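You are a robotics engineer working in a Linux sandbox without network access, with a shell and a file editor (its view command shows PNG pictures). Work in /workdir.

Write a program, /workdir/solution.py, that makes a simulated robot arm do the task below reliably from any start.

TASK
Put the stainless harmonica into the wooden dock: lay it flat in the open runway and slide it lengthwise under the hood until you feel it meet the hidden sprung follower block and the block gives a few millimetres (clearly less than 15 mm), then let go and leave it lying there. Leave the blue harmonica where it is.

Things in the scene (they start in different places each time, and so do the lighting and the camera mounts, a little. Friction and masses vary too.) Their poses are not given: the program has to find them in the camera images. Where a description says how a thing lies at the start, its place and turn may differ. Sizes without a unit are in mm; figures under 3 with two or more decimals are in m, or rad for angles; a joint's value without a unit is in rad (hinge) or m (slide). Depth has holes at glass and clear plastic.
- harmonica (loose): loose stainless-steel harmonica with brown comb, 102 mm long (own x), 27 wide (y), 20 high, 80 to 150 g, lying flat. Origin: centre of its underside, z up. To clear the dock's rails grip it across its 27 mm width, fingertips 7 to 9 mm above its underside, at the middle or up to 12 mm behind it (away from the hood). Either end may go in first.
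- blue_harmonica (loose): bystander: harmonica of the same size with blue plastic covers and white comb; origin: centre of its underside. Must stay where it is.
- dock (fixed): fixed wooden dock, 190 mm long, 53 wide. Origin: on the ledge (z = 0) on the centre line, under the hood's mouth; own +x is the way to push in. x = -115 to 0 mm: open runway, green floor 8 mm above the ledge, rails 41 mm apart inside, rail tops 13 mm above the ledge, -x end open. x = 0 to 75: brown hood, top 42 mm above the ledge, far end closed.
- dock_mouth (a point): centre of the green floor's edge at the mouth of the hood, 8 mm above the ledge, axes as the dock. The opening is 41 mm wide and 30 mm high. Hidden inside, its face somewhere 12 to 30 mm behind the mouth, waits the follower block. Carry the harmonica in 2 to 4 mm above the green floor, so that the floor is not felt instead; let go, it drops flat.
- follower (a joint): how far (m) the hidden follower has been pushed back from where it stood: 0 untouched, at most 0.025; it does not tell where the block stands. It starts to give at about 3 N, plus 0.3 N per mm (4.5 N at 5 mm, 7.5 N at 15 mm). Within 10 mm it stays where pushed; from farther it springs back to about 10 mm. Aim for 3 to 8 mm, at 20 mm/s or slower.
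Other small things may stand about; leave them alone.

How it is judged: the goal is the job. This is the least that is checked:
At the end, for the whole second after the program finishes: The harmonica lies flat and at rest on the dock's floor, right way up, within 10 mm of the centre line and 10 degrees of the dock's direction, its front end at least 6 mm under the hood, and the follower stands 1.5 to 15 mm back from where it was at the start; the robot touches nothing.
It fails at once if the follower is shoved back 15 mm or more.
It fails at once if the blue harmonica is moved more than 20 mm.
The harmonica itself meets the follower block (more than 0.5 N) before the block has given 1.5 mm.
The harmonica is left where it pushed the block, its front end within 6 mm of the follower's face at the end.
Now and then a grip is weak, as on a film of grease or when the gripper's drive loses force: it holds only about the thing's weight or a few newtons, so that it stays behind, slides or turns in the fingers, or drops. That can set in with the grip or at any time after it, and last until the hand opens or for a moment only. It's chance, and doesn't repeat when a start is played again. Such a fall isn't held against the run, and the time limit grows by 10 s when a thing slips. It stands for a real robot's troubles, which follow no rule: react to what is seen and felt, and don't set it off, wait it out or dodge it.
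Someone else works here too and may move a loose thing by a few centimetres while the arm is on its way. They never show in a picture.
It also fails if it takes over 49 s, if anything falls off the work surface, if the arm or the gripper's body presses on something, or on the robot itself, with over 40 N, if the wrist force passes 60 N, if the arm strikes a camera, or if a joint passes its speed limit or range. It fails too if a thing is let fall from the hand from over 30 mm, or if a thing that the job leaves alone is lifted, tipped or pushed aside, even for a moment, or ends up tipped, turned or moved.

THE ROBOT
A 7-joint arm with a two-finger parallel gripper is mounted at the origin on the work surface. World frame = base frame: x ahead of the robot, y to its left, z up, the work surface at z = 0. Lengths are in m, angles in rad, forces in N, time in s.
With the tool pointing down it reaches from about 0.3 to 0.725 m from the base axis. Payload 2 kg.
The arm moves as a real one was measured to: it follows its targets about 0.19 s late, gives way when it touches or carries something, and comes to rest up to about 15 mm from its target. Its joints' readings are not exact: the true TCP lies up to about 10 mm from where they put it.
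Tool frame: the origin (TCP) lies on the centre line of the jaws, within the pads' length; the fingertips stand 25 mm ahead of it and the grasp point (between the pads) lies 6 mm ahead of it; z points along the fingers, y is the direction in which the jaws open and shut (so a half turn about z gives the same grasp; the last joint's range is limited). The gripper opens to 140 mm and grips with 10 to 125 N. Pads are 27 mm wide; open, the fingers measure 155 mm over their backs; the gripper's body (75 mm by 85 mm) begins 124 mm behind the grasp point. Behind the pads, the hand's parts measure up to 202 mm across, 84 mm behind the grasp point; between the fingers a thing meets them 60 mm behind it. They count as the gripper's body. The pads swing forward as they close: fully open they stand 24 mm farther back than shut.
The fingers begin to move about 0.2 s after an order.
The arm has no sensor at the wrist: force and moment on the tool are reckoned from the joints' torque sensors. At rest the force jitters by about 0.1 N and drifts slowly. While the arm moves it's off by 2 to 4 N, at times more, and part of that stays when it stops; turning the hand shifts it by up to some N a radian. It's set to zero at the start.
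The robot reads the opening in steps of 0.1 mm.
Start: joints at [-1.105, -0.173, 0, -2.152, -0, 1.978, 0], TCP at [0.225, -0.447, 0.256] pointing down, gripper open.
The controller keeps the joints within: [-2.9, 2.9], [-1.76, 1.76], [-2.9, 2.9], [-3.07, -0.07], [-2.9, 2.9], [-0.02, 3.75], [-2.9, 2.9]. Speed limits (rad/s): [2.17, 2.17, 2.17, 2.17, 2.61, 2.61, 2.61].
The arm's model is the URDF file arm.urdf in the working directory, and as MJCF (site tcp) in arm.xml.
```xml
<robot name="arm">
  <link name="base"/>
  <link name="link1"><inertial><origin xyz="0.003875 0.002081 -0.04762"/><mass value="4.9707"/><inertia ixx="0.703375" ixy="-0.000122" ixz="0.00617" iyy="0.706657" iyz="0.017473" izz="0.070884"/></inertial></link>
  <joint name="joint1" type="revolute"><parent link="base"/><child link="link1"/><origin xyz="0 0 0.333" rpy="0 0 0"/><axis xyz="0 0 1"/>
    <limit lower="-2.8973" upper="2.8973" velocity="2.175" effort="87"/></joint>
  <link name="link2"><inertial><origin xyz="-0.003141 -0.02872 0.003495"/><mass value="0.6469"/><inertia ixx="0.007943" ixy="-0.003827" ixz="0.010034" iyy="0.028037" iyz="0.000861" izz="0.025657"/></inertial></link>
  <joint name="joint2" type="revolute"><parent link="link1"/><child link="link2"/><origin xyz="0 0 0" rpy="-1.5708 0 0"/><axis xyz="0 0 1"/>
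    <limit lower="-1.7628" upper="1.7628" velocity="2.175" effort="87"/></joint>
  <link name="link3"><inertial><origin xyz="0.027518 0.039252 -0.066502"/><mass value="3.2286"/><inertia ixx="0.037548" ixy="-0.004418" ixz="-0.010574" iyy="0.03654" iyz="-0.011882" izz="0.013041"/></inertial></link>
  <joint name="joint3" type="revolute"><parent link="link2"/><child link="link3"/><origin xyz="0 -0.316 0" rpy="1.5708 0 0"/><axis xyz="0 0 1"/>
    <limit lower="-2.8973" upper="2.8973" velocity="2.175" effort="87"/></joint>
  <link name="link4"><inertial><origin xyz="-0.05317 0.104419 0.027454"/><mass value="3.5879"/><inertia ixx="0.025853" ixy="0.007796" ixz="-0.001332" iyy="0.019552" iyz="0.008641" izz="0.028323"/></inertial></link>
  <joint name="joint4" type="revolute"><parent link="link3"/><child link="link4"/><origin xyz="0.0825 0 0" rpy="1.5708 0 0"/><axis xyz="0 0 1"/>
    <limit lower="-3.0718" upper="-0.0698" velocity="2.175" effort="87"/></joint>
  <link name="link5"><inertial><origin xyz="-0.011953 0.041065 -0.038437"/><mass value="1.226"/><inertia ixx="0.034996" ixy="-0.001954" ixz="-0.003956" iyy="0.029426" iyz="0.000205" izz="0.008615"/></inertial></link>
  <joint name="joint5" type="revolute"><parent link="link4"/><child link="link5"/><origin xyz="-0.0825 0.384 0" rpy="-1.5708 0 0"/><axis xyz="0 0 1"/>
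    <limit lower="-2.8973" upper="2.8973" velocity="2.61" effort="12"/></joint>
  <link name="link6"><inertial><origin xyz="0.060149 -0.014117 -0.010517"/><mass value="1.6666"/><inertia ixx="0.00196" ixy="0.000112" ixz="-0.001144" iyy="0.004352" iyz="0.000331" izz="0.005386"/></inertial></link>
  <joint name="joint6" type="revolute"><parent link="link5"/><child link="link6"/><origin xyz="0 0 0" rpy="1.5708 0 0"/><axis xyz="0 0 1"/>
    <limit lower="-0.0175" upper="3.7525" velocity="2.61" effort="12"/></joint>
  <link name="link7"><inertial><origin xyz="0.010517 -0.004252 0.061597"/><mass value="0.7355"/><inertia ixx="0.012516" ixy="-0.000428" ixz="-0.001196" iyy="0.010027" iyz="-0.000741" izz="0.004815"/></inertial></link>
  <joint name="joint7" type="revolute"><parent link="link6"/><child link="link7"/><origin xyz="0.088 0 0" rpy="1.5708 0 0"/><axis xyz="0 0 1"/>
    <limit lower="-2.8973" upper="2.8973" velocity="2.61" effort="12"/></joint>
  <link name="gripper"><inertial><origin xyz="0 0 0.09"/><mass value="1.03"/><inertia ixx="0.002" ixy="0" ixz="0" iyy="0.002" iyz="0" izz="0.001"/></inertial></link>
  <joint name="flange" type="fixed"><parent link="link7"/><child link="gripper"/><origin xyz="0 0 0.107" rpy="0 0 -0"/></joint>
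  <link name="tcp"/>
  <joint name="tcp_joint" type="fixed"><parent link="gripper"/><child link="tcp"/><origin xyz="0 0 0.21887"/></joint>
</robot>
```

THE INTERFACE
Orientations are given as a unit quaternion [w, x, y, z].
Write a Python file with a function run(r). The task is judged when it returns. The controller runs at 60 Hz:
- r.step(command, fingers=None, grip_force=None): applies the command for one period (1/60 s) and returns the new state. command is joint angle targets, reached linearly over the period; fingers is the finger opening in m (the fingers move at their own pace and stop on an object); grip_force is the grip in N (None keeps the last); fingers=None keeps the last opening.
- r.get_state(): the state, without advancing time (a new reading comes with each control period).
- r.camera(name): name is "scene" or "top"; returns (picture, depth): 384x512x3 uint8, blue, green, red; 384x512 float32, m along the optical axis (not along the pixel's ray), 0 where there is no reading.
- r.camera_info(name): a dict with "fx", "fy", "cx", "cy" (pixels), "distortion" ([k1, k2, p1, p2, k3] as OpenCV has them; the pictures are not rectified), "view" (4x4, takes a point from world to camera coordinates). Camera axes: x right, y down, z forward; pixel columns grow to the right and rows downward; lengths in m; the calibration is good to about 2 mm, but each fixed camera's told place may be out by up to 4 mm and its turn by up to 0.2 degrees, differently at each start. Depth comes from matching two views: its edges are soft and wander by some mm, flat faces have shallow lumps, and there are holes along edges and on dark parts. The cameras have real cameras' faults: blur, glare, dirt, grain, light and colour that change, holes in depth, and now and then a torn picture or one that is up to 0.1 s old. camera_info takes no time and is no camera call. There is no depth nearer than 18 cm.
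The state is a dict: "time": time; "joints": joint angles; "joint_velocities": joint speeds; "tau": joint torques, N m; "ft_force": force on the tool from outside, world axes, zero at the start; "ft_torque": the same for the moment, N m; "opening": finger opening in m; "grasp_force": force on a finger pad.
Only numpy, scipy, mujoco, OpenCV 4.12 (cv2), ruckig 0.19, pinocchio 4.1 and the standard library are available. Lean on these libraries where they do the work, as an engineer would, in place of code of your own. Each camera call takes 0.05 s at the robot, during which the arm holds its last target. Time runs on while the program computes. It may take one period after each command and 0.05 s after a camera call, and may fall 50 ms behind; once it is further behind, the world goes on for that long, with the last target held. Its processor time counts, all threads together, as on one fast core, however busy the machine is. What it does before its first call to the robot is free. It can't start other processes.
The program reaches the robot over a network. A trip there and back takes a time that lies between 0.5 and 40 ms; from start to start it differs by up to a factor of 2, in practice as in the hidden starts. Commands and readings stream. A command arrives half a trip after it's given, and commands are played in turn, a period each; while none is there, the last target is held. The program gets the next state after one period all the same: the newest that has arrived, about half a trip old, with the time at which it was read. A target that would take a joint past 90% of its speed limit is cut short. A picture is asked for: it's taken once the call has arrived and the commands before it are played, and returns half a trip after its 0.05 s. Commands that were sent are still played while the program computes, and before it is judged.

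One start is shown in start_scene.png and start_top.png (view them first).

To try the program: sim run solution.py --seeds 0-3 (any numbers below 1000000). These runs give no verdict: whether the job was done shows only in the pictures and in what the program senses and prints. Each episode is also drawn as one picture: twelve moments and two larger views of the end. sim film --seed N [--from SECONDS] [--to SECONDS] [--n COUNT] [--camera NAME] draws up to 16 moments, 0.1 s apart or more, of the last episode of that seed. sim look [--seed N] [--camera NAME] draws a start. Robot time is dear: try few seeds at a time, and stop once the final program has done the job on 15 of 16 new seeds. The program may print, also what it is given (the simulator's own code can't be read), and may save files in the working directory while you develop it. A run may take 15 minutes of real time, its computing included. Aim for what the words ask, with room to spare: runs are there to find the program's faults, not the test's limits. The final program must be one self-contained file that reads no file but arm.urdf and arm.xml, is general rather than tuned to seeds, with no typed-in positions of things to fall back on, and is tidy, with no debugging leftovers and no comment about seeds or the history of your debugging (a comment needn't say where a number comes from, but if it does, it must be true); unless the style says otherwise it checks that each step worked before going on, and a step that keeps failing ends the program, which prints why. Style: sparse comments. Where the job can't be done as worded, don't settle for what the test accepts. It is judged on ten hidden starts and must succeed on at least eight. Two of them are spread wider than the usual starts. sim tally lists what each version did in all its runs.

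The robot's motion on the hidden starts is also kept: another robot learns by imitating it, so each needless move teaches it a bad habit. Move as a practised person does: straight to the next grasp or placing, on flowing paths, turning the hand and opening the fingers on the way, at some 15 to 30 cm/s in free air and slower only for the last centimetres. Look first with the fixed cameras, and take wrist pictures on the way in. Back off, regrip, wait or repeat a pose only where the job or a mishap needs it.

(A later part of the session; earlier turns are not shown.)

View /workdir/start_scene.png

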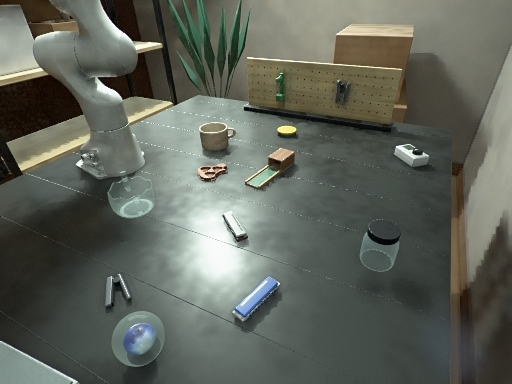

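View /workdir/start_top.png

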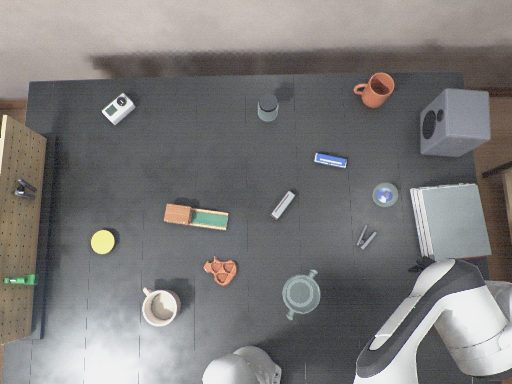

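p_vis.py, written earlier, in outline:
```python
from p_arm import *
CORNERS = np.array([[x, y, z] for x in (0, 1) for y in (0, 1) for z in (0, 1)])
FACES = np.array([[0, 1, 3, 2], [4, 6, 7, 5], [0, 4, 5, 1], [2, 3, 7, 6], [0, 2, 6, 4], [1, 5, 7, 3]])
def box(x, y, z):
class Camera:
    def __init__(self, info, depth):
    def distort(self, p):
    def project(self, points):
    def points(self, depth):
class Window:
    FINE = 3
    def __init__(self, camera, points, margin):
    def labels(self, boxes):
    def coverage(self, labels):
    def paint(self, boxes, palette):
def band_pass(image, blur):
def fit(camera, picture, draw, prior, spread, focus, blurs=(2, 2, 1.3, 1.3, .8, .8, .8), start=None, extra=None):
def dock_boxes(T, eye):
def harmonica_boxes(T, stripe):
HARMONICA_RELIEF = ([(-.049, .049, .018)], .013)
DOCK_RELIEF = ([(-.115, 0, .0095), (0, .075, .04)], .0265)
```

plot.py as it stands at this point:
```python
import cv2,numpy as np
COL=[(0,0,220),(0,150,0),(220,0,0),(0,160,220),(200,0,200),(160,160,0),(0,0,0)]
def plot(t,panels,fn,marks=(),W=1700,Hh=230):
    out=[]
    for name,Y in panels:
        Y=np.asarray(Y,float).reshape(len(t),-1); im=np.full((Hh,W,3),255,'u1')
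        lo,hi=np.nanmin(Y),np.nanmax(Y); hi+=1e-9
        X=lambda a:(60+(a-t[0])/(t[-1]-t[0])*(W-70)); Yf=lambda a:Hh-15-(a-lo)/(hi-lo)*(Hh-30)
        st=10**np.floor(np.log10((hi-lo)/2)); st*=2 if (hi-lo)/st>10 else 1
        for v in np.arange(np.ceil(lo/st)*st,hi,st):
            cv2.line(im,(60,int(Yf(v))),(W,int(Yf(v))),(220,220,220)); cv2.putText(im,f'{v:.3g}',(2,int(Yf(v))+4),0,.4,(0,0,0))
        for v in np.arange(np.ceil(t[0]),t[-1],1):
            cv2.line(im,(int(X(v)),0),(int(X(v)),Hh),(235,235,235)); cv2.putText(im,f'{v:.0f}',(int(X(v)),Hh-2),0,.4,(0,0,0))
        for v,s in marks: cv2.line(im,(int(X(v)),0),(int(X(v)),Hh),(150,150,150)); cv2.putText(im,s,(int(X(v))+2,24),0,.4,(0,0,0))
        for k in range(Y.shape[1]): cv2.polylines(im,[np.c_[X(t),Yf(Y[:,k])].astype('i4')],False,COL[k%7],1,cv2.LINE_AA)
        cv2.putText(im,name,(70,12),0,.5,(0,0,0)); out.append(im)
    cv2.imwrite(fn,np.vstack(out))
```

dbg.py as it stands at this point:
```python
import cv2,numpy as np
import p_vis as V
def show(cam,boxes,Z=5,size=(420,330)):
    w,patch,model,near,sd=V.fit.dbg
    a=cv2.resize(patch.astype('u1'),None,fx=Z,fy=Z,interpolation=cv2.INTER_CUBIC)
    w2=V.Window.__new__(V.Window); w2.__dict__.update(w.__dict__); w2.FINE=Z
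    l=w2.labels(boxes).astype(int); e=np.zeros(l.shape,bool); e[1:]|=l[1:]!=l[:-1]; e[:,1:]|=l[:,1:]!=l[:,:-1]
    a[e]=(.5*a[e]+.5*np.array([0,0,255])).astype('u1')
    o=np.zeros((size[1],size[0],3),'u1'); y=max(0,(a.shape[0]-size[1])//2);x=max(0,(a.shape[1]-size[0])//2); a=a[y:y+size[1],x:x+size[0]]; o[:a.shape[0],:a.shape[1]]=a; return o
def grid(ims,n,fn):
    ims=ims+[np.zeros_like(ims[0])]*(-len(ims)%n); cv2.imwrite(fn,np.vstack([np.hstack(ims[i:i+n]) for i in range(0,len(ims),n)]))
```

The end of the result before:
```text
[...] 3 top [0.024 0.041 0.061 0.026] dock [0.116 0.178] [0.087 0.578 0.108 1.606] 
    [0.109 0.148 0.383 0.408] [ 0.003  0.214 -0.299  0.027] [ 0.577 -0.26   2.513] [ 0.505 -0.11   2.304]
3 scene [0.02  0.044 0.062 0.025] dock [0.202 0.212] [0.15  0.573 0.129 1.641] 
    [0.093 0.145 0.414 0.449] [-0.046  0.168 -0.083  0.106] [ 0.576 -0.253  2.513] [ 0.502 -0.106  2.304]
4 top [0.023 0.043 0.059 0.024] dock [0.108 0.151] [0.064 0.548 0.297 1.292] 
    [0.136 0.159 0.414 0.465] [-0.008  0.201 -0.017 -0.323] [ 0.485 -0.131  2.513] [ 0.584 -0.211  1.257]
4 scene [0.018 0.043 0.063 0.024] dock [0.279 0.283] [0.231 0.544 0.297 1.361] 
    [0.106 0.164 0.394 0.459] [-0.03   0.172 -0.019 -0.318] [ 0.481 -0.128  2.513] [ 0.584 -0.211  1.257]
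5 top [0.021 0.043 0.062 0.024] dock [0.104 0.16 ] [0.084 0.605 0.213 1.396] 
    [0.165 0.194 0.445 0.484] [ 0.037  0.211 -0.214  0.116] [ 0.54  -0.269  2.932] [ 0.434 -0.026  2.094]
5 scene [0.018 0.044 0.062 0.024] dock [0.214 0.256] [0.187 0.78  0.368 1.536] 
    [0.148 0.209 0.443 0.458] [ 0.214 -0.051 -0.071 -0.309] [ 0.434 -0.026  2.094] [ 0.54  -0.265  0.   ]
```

```bash
cd /workdir; export OMP_NUM_THREADS=1 OPENBLAS_NUM_THREADS=1
cat > build.py <<'E'
import sys
parts=[open('p_arm.py').read()]+[open(f).read().split('#---\n',1)[1] for f in sys.argv[2:]]
open(sys.argv[1],'w').write('\n\n'.join(parts))
E
cat > p_e2.py <<'E'
#---
import pickle
def cloud(c,dep):
    P=c.points(dep)[dep>0]; return P[(P[:,2]>-.02)&(P[:,2]<.15)]
def run(r):
    info={n:r.camera_info(n) for n in('scene','top')}; log=[]; pics=[]
    first={n:r.camera(n) for n in info}; cam={n:Camera(info[n],first[n][1]) for n in info}
    c=cam['top']; P=cloud(c,first['top'][1]); S=cloud(cam['scene'],first['scene'][1])
    h=match_relief(P,HARMONICA_RELIEF,np.array([.5,0]),.48,.005,np.radians(np.arange(0,180,12)),2)
    def blue(a):
        u=c.project(apply(pose([a[1],a[2],0],a[3]),[[x,y,.02] for x in np.linspace(-.04,.04,9) for y in(-.004,0,.004)])).round().astype(int); col=first['top'][0][u[:,1],u[:,0]].mean(0); return (col[0]-col[2])/(col[0]+col[2])
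    H=min(h,key=blue); K=match_relief(P,DOCK_RELIEF,np.array([.5,0]),.48,.006,np.radians(np.arange(0,360,10)))[0]
    K=match_relief(P,DOCK_RELIEF,K[1:3],.012,.002,K[3]+np.radians(np.arange(-8,9,2)))[0][1:]
    H=match_relief(P,HARMONICA_RELIEF,H[1:3],.012,.002,H[3]+np.radians(np.arange(-8,9,2)))[0][1:]
    a=Arm(r); tag='go'
    def tick():
        a.tick(); log.append((tag,a.command,a.ref,a.state,a.residual.copy()))
    def go(t,*p,**k):
        nonlocal tag
        tag=t; a.aim(*p,**k); tick()
        while not a.settled(): tick()
    def wait(n):
        for _ in range(n): tick()
    def snap(t,n=3):
        wait(8); pics.append((t,a.state,[r.camera('scene') for _ in range(n)])); wait(2)
    dy=K[2]-np.pi; hy=dy+wrap(H[2]-dy,np.pi); a.fingers=.055
    go('hover',H[:2],.08,hy); snap('hover')
    H2=match_relief((lambda S:S[S[:,2]<.032])(cloud(cam['scene'],pics[0][2][0][1])),HARMONICA_RELIEF,H[:2],.05,.003,H[2]+np.radians(np.arange(-30,31,5)))[0]; print(H,H2)
    H=H2[1:]; hy=dy+wrap(H[2]-dy,np.pi)
    go('hover',H[:2],.065,hy); snap('hover2')
    go('down',z=.04,climb=.08); a.aim(z=.005,climb=.015); tag='touch'; wait(20); f0=a.state['ft_force'][2]
    while a.state['ft_force'][2]<f0+4.5 and not a.settled(): tick()
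    zt=a.hand[2,3]; print('touch z',zt,'offset',.0226-zt); a.restart(); go('up',z=zt+.0102,climb=.04); snap('open')
    a.fingers=0.;a.grip_force=40;tag='close'; wait(40); snap('grip'); print(a.state['opening']); zg=a.hand[2,3]
    u=np.array([np.cos(K[2]),np.sin(K[2])])
    go('lift',z=zg+.04); snap('lift'); go('carry',K[:2]-u*.075,yaw=dy); snap('dock'); go('low',z=zg+.02,climb=.06); snap('low')
    go('slide',K[:2]-u*.065,speed=.015)
    pickle.dump(dict(info=info,first=first,log=log,pics=pics,H=H,K=K,zt=zt,zg=zg),open(f'data/e2_{H[0]:.3f}.pkl','wb'))
E
python build.py exp2.py p_vis.py p_e2.py; sim run exp2.py --seeds 0-2; sim run exp2.py --seeds 5-7; ls data
```

```text
seed 0: ran (16.99 s, 0.13 s of it while the program computed)
  peaks (forces smoothed over 0.04 s; joint_speed as a share of its limit): {'wrist_N': 4.78, 'joint_speed': 0.76}
  printed:
    [ 0.53368932 -0.21666935  2.89724656] [ 0.24789504  0.54465187 -0.22155019  2.72271363]
    touch z 0.02781485543905382 offset -0.005214855439053822
    0.025029
seed 1: ran (13.71 s, 0.21 s of it while the program computed)
  peaks (forces smoothed over 0.04 s; joint_speed as a share of its limit): {'wrist_N': 6.64, 'joint_speed': 0.69}
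  printed:
    [ 0.49149387 -0.18987534  0.52359878] [ 0.27123617  0.49449387 -0.19507149  0.52359878]
    touch z 0.027559808830450283 offset -0.0049598088304502845
    0.024513999999999998
seed 2: ran (16.66 s, 0.13 s of it while the program computed)
  peaks (forces smoothed over 0.04 s; joint_speed as a share of its limit): {'wrist_N': 7.28, 'joint_speed': 0.56}; upsets: ['harmonica was moved 19 mm at 1.5 s']
  printed:
    [ 0.65831353 -0.28298069  1.36135682] [ 0.12650816  0.66803496 -0.29222698  1.27409035]
    touch z 0.02933976563962748 offset -0.006739765639627481
    0.024513999999999998
seed 0 drawn, picture: /workdir/pics/film_11_0.png
seed 1 drawn, picture: /workdir/pics/film_11_1.png
seed 2 drawn, picture: /workdir/pics/film_11_2.png
3 run
seed 5: ran (18.25 s, 0.14 s of it while the program computed)
  peaks (forces smoothed over 0.04 s; joint_speed as a share of its limit): {'wrist_N': 5.52, 'joint_speed': 0.76}
  printed:
    [ 0.54018489 -0.26719871  3.00196631] [ 0.23698117  0.5444577  -0.26202735  2.91469985]
    touch z 0.028063332833701993 offset -0.005463332833701994
    0.024513999999999998
seed 6: ran (14.87 s, 0.07 s of it while the program computed)
  peaks (forces smoothed over 0.04 s; joint_speed as a share of its limit): {'wrist_N': 5.94, 'joint_speed': 0.51}
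  printed:
    [ 0.65831256 -0.12746776  2.54818071] [ 0.15758757  0.66208848 -0.12280489  2.46091425]
    touch z 0.02853908793962845 offset -0.005939087939628451
    0.024513999999999998
seed 7: ran (15.55 s, 0.11 s of it while the program computed)
  peaks (forces smoothed over 0.04 s; joint_speed as a share of its limit): {'wrist_N': 6.47, 'joint_speed': 0.56}
  printed:
    [ 0.51916987 -0.04320319  2.0943951 ] [ 0.09265357  0.52062094 -0.03921642  2.00712864]
    touch z 0.027310895360747267 offset -0.0047108953607472685
    0.024513999999999998
seed 5 drawn, picture: /workdir/pics/film_14_5.png
seed 6 drawn, picture: /workdir/pics/film_14_6.png
seed 7 drawn, picture: /workdir/pics/film_14_7.png
3 run
e1_0.481.pkl
e1_0.580.pkl
e2_0.494.pkl
e2_0.521.pkl
e2_0.544.pkl
e2_0.545.pkl
e2_0.662.pkl
e2_0.668.pkl
s0.pkl
s1.pkl
s2.pkl
s3.pkl
s4.pkl
s5.pkl
```

```bash
cd /workdir; export OMP_NUM_THREADS=1 OPENBLAS_NUM_THREADS=1
cat > v6.py <<'E'
import pickle,sys,glob
from p_vis import *
from plot import plot
from dbg import *
d=pickle.load(open('data/e2_0.545.pkl','rb')); L=d['log']
t=np.array([l[3]['time'] for l in L]); T=np.array([hand_pose(l[3]['joints']) for l in L]); C=np.array([l[2] for l in L]); C=np.r_[C[:1].repeat(5,0),C[:-5]]
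marks=[(t[i],L[i][0]) for i in range(len(L)) if i==0 or L[i][0]!=L[i-1][0]]
plot(t,[('err',np.clip((T[:,:3,3]-C[:,:3])*1e3,-6,6)),('tilt,yaw',np.clip(np.degrees(np.c_[T[:,0,2],T[:,1,2],[wrap(heading(a)-c[3]) for a,c in zip(T,C)]]),-2,2)),('z',np.clip(T[:,2,3]*1e3,0,90)),('cmd-q',np.clip([1e3*(l[1]-l[3]['joints']) for l in L],-60,60)),('res',np.clip([l[4] for l in L],-3,3)),('F',[l[3]['ft_force'] for l in L])],'z.png',marks)
ims=[]
for fn in sorted(glob.glob('data/e2*')):
    d=pickle.load(open(fn,'rb')); c=Camera(d['info']['scene'],d['first']['scene'][1])
    for tag,s,ps in d['pics']:
        if tag not in('hover2','low'): continue
        Th=hand_pose(s['joints']); X=apply(np.linalg.inv(Th),np.concatenate([c.points(p[1])[p[1]>0] for p in ps])); X=X[(abs(X[:,:2])<.11).all(1)&(X[:,2]>-.035)&(X[:,2]<.3)]
        im=np.full((520,320,3),255,'u1'); 
        m=(X[:,2]>.19)&(X[:,2]<.21)
        for p in X[::2]: im[int(515-(p[2]+.035)*1500),int(160+p[1]*1400)]=(0,0,0)
        for p in X[m]: im[int(420-p[0]*1400)%520,int(160+p[1]*1400)]=(0,0,255)
        cv2.circle(im,(160,420),int(.0375*1400),(255,0,0))
        for z in(0,.1,.2): cv2.line(im,(0,int(515-(z+.035)*1500)),(320,int(515-(z+.035)*1500)),(0,200,0))
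        ims.append(im)
grid(ims,6,'z2.png')
E
python v6.py
```

View /workdir/z.png

View /workdir/z2.png

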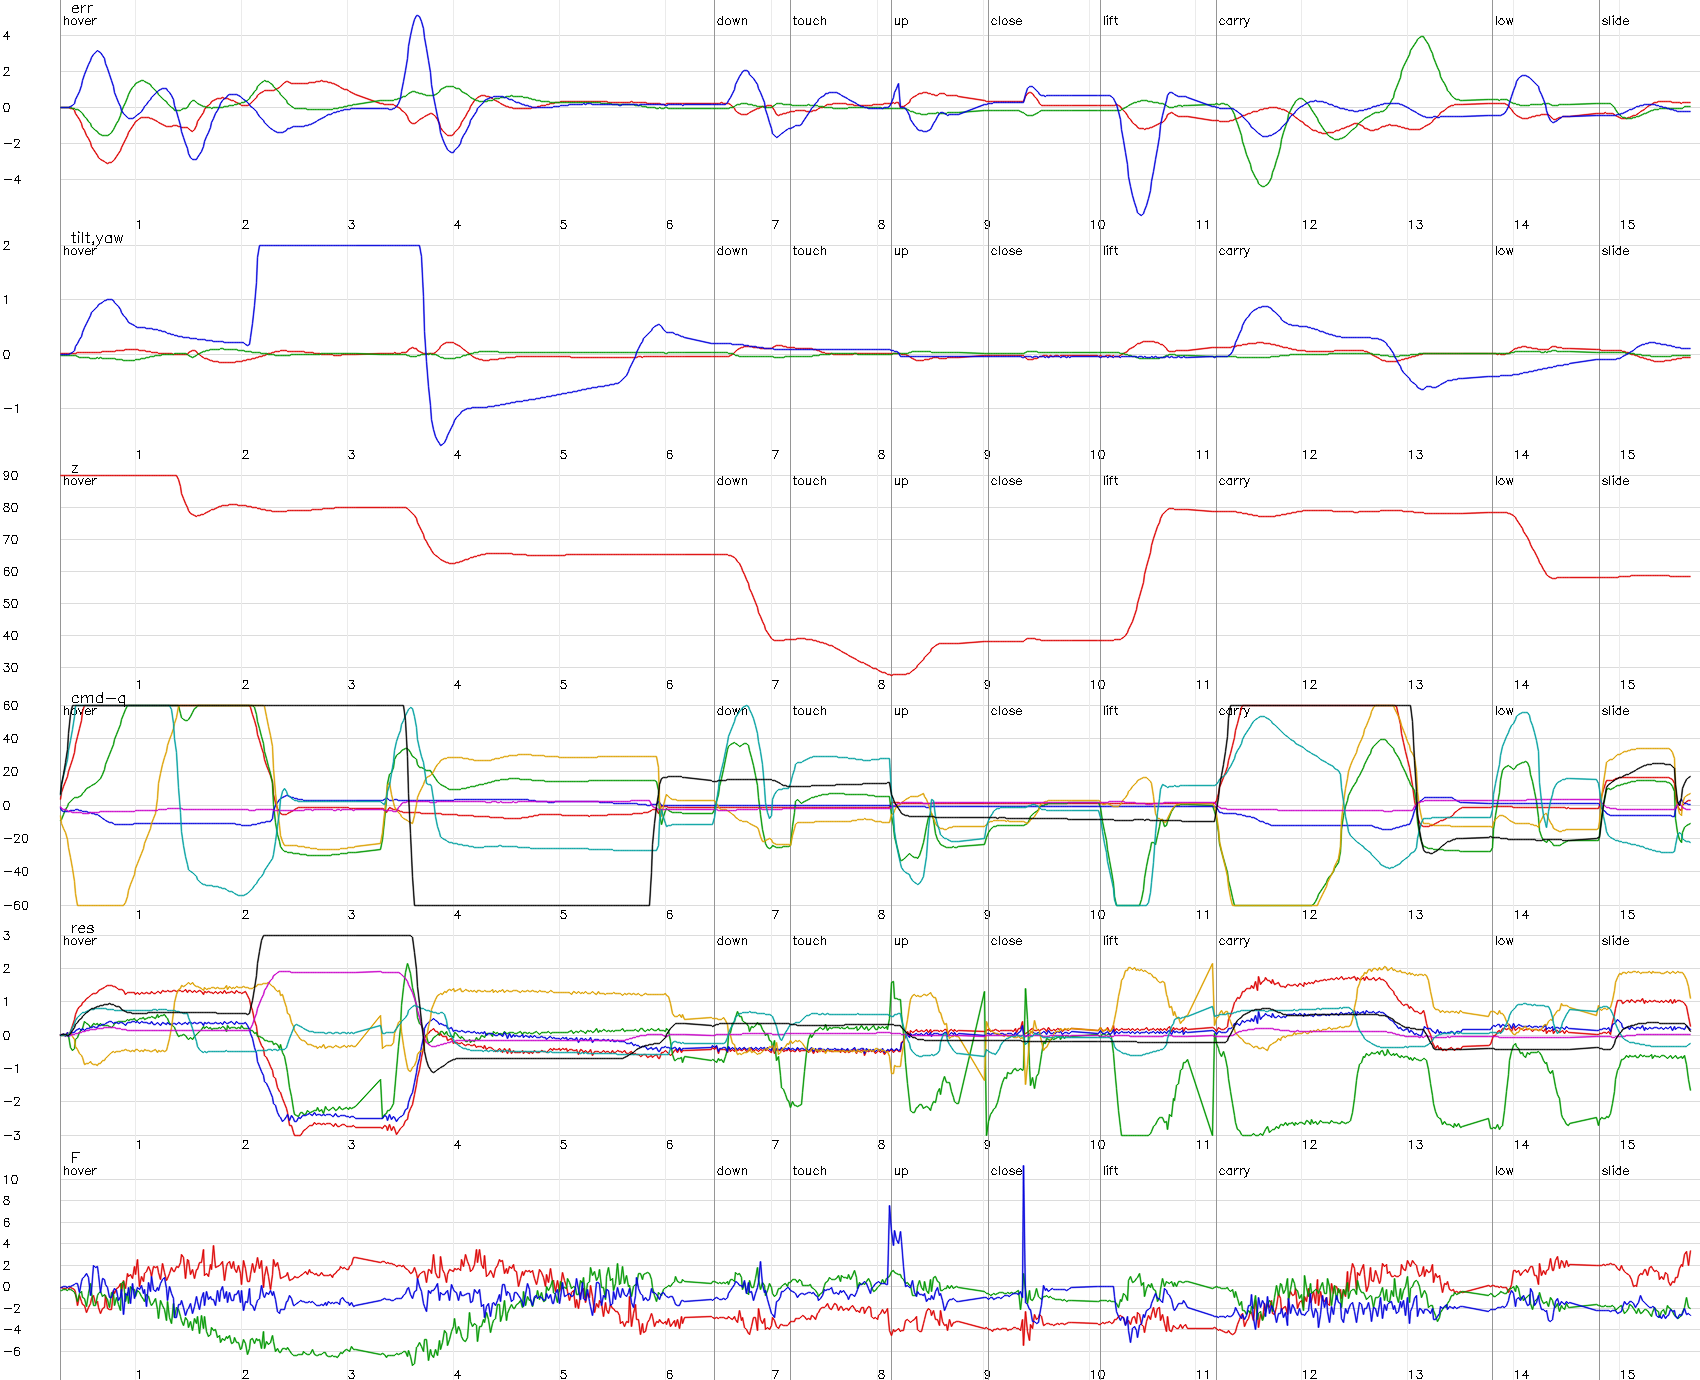

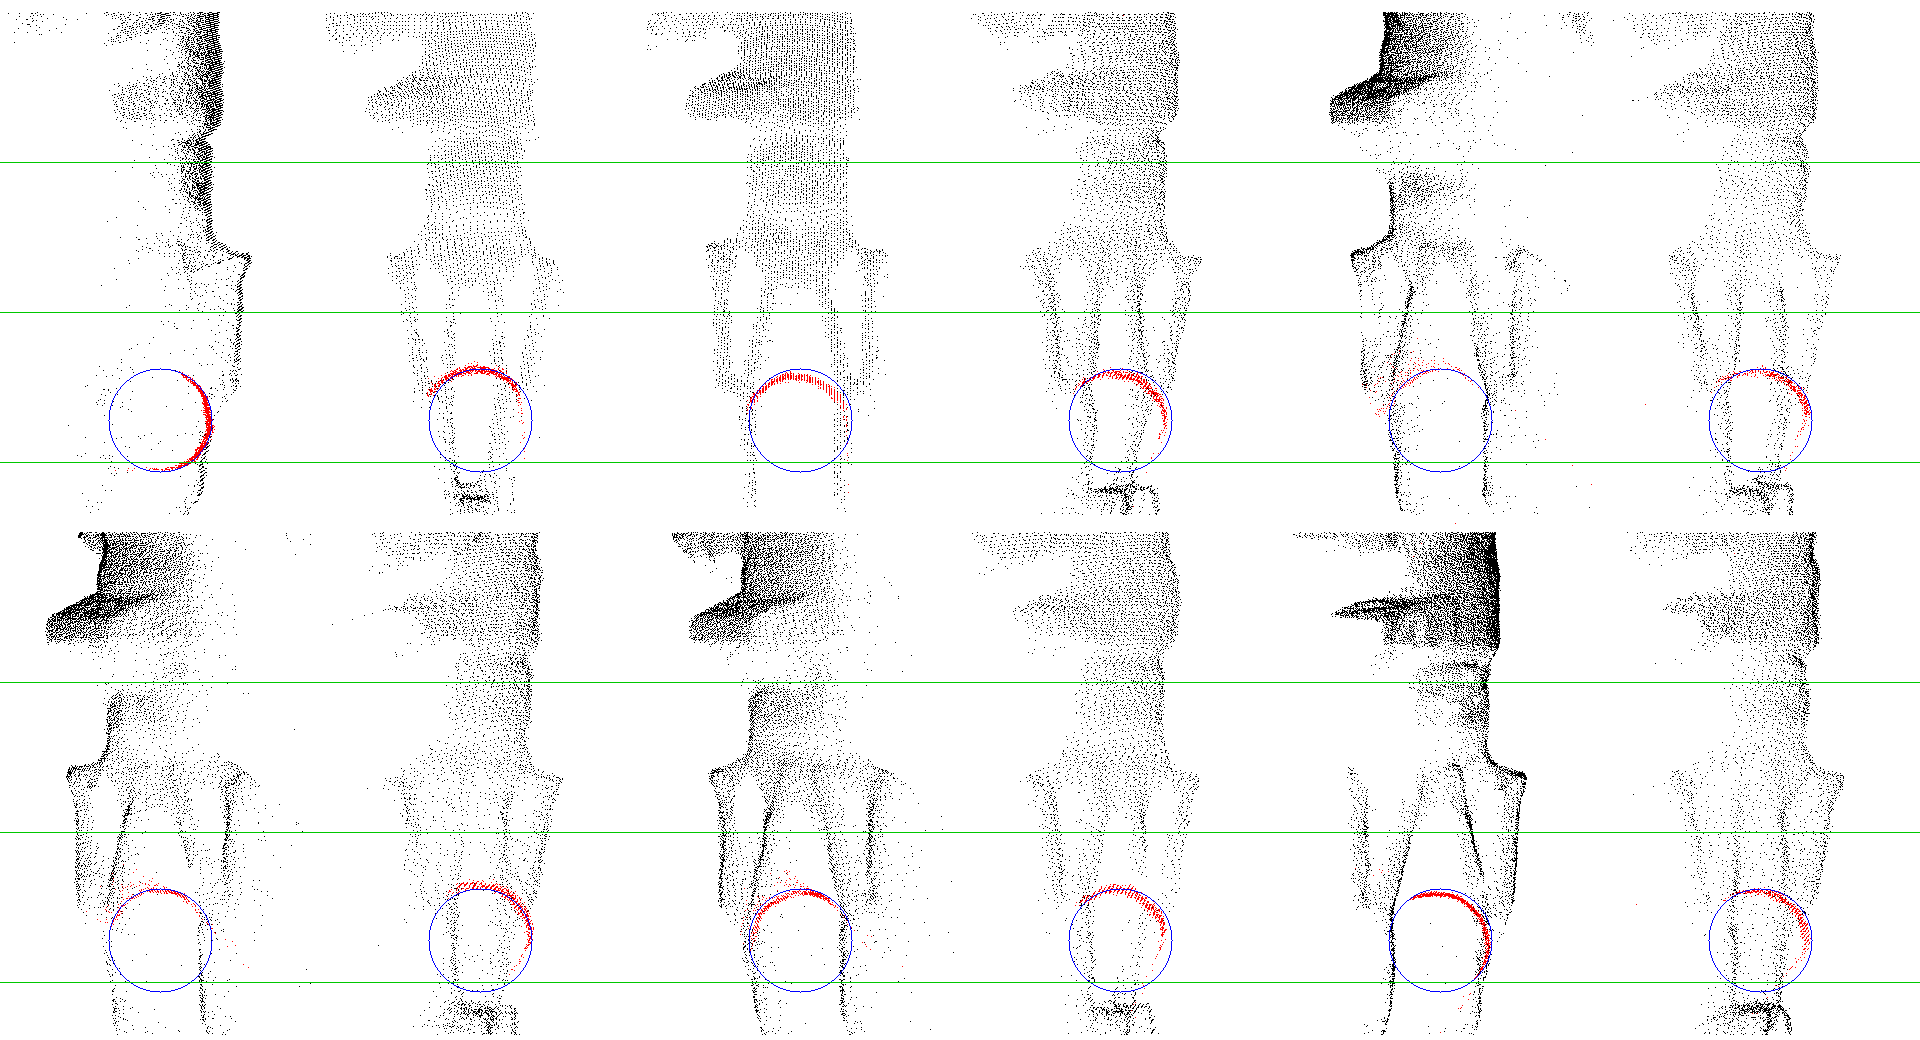

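```bash
cd /workdir; export OMP_NUM_THREADS=1 OPENBLAS_NUM_THREADS=1
cat > t4.py <<'E'
import pickle,sys,glob
from p_vis import *
from dbg import *
np.set_printoptions(precision=1,suppress=True,linewidth=200)
def swing(o): return .1*(np.cos(.05)-np.sqrt(1-(o/.2-.05)**2))
def pads(T,o,eye,top=40,w=13.5,th=7.5):
    side=np.sign(apply(np.linalg.inv(T),eye)[1]); g=o*500; s=swing(o)*1e3
    return apply(T,[box((-w,w),(k*g,k*(g+th)),(s-25,s+top)) for k in(-side,side)])
def body(c,T,deps):
    X=apply(np.linalg.inv(T),np.concatenate([c.points(d)[d>0] for d in deps])); X=X[(X[:,2]>.165)&(X[:,2]<.205)&(np.hypot(X[:,0],X[:,1])<.055)][:,:2]
    e=apply(np.linalg.inv(T),c.eye)[:2]; e/=np.linalg.norm(e); o=np.zeros(2)
    for b in(.01,.005,.003,.003):
        d=X-o; r=np.linalg.norm(d,axis=1); n=d/r[:,None]; w=(n@e>.5)/(1+((r-.0375)/b)**2)
        o+=np.linalg.solve((n.T*w)@n+np.eye(2),(n.T*w)@(r-.0375))
    return T[:2,:2]@o,len(X)
ims=[]
for fn in sorted(glob.glob('data/e2*')):
    d=pickle.load(open(fn,'rb')); c=Camera(d['info']['scene'],d['first']['scene'][1]); print(fn,'touch',(.0226-d['zt'])*1e3)
    for tag,s,ps in d['pics']:
        Th=hand_pose(s['joints']); o,n=body(c,Th,[p[1] for p in ps[:2]]); out=''
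        if tag in('hover','hover2','open'):
            draw=lambda x:pads(pose(x)@Th,s['opening'],c.eye); foc=lambda x:pads(pose(x)@Th,s['opening'],c.eye,top=12)
            for p in ps[:2]:
                x,q=fit(c,p[0],draw,[*o,-.004],[.0012,.0012,.005],foc,blurs=(1.5,1.5,1,1,.8,.8)); out+=f'{x*1e3} {q:.2f} '
            if tag!='open': ims.append(show(c,draw(x),6,(400,400)))
        print('  ',tag,o*1e3,n,out)
grid(ims,4,'z.png')
E
python t4.py
```

View /workdir/z.png

```text
data/e2_0.494.pkl touch -4.959808830450284
   hover [-1.1  1.6] 1704 [-1.   0.9 -3.2] 0.32 [-1.   1.  -3.3] 0.31 
   hover2 [-0.7  2.3] 1663 [-2.4  3.  -2.3] 0.35 [-2.2  2.9 -2.4] 0.35 
   open [-0.3  2.4] 1530 [-1.4  1.9 -3.8] 0.20 [-1.2  1.8 -3.3] 0.20 
   grip [-0.4  2.3] 1540 
   lift [-0.8  2.3] 1707 
   dock [-2.3 -0.3] 942 
   low [-3.   0.2] 817 
data/e2_0.521.pkl touch -4.710895360747268
   hover [-5.   5.1] 1132 [-6.3  4.6 -1.8] 0.75 [-6.5  4.3 -1.8] 0.74 
   hover2 [-4.9  5. ] 993 [-5.4  3.7 -1.4] 0.73 [-5.6  4.2 -1. ] 0.73 
   open [-4.1  5.2] 1046 [-5.9  5.2 -2.5] 0.75 [-5.9  5.1 -2.7] 0.75 
   grip [-3.9  5.1] 1022 
   lift [-5.1  5.4] 1106 
   dock [-4.5  5.3] 878 
   low [-4.7  5.6] 869 
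data/e2_0.544.pkl touch -5.463332833701994
   hover [-2.2  3. ] 930 [-0.8  5.3 -1.3] 0.46 [-0.8  4.1  0.3] 0.49 
   hover2 [-1.8  3.1] 946 [-0.2  4.5 -1.9] 0.43 [-0.8  4.4 -1.6] 0.42 
   open [-1.4  4.2] 562 [-1.1  4.8 -2.9] 0.34 [-1.   4.5 -2.7] 0.39 
   grip [-1.4  3.8] 559 
   lift [-1.3  3.6] 600 
   dock [-2.9  3.4] 545 
   low [-3.4  2.8] 587 
data/e2_0.545.pkl touch -5.214855439053822
   hover [-3.   1.5] 1252 [-3.6  2.4 -0.9] 0.55 [-3.7  2.4 -0.9] 0.53 
   hover2 [-3.3  1.9] 986 [-5.1  2.2 -1.7] 0.62 [-4.6  1.6 -1.2] 0.62 
   open [-3.1  0.5] 590 [-3.7  0.3  2.1] 0.64 [-4.2  1.2  0.5] 0.64 
   grip [-3.   0.8] 786 
   lift [-2.7  1.7] 1179 
   dock [-2.7 -1.2] 830 
   low [-2.6 -0.9] 781 
data/e2_0.662.pkl touch -5.93908793962845
   hover [-1.6  5.1] 1416 [-3.8  5.5 -2.1] 0.69 [-3.6  4.8 -1.5] 0.71 
   hover2 [-1.7  5. ] 1281 [-3.9  4.8 -2. ] 0.63 [-3.9  4.9 -2.7] 0.64 
   open [-2.4  4.8] 1046 [-4.1  4.8 -1.9] 0.60 [-4.2  5.3 -2. ] 0.62 
   grip [-1.9  4.4] 1057 
   lift [-1.6  5.1] 1430 
   dock [-5.   2.9] 729 
   low [-5.6  2.8] 766 
data/e2_0.668.pkl touch -6.739765639627481
   hover [-1.9  5.2] 1681 [-2.8  4.8  0.6] 0.57 [-3.   5.1  0.1] 0.57 
   hover2 [-2.1  4.8] 1300 [-1.7  5.7  0.3] 0.40 [-1.8  5.7  0.6] 0.38 
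   open [-2.7  4.8] 1178 [-3.8  4.5 -0.7] 0.41 [-3.8  4.6 -1. ] 0.42 
   grip [-2.9  4.9] 1001 
   lift [-1.4  5. ] 2061 
   dock [-3.4  3.7] 879 
   low [-4.2  3.6] 717
```

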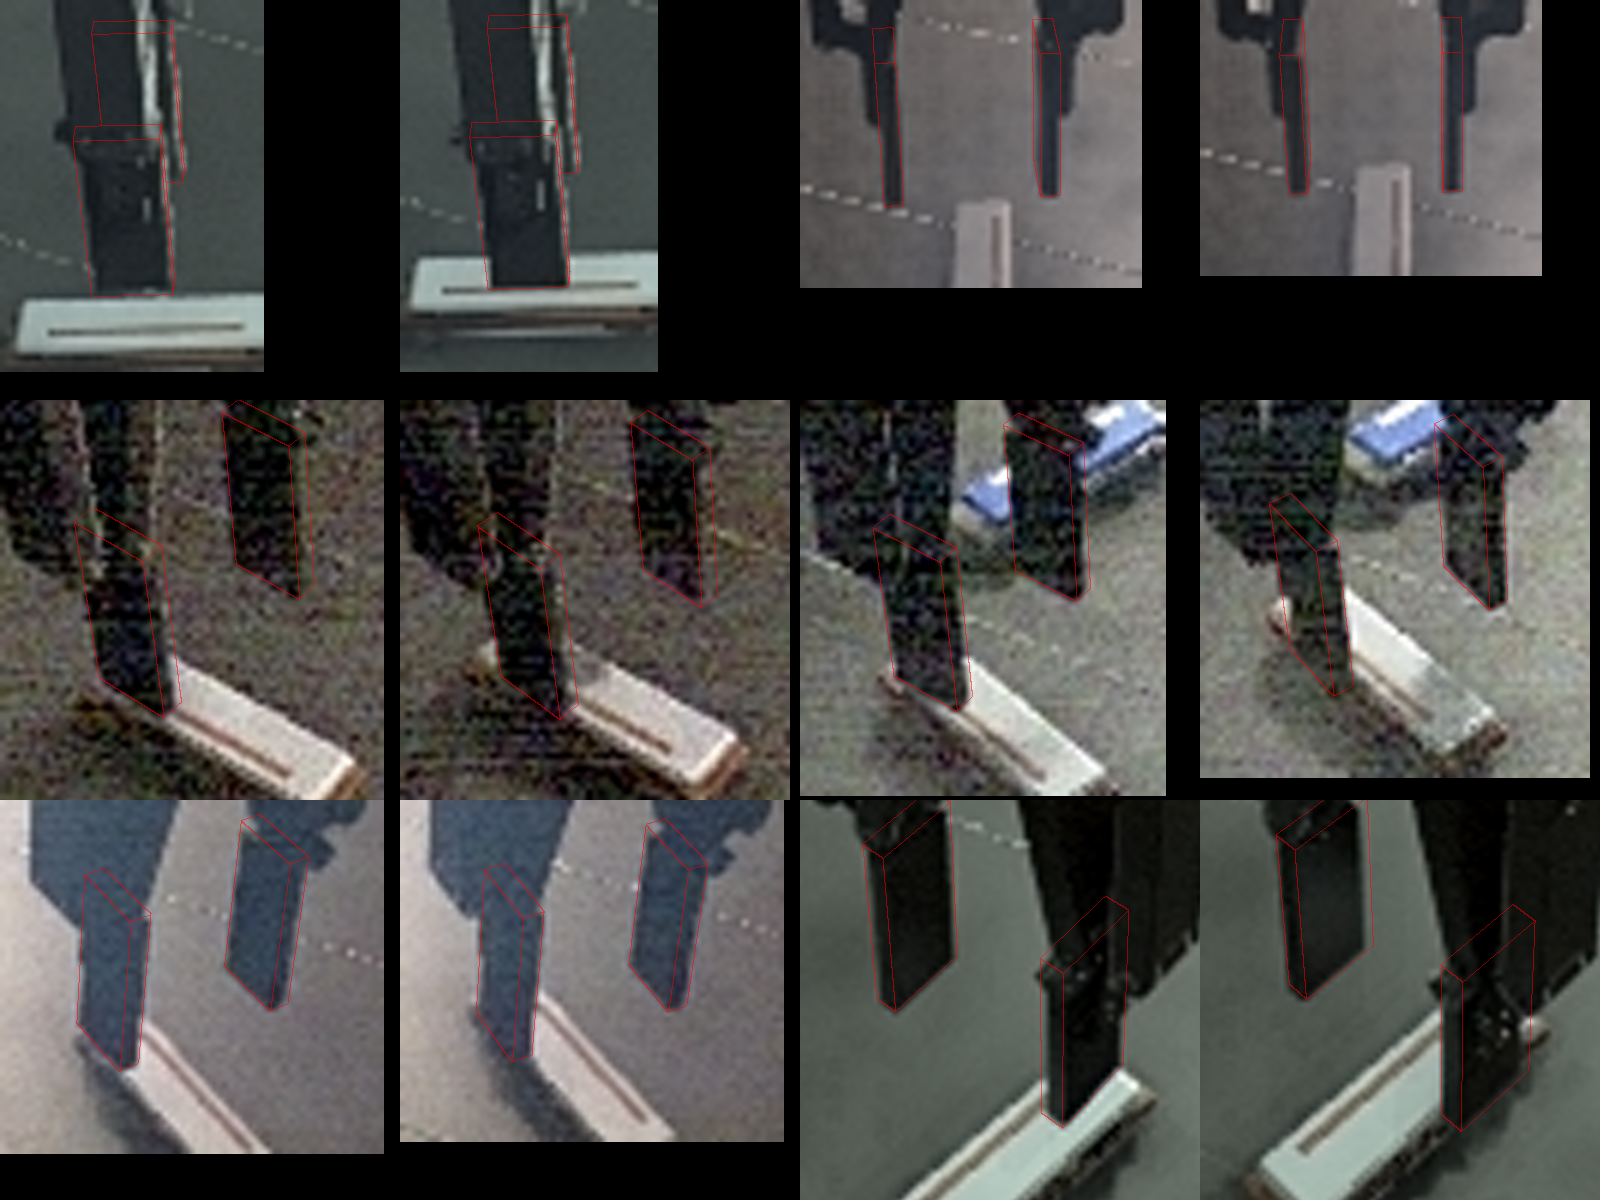

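```bash
cd /workdir; export OMP_NUM_THREADS=1 OPENBLAS_NUM_THREADS=1
cat > t5.py <<'E'
import pickle,glob
from p_vis import *
from dbg import grid
S=[];rr=[]
for fn in sorted(glob.glob('data/e2*')):
    d=pickle.load(open(fn,'rb')); S+=[[p[0] for p in ps] for _,_,ps in d['pics']]; rr.append((np.hypot(*d['H'][:2]),.0226-d['zt']))
rr=np.array(rr); c=np.polyfit(*rr.T,1); print(c,(np.polyval(c,rr[:,0])-rr[:,1])*1e3)
for i in range(6):
    d=pickle.load(open(f'data/s{i}.pkl','rb')); S+=[[p[0] for p in d[n]] for n in('top','scene')]
R=[]
for fr in S:
    g=[cv2.GaussianBlur(cv2.cvtColor(f,cv2.COLOR_BGR2GRAY).astype('f4'),(0,0),1.5) for f in fr]; m=np.median(g,0)
    for f,a in zip(fr,g): e=a*m.mean()/a.mean()-m; R.append(((abs(e)>12).mean(),a.mean()/m.mean(),f,e))
R.sort(key=lambda a:-a[0]); print(len(R),[(round(float(a[0]),4),round(float(a[1]),3)) for a in R[:14]])
grid([a[2] for a in R[:3]]+[cv2.cvtColor(np.clip(128+a[3]*4,0,255).astype('u1'),cv2.COLOR_GRAY2BGR) for a in R[:3]],3,'z.png')
E
python t5.py
```

View /workdir/z.png

```text
[-9.01644663e-03 -2.19799614e-05] [ 0.14486808 -0.0185341  -0.00664444 -0.10868888 -0.15439736  0.1433967 ]
174 [(0.5441, 0.944), (0.5334, 1.053), (0.4926, 1.026), (0.4327, 0.95), (0.3713, 0.972), (0.3692, 1.021), (0.3592, 0.981), (0.1583, 1.01), (0.1497, 1.007), (0.1363, 0.977), (0.1264, 1.026), (0.1247, 0.987), (0.1178, 0.987), (0.1088, 1.017)]
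```

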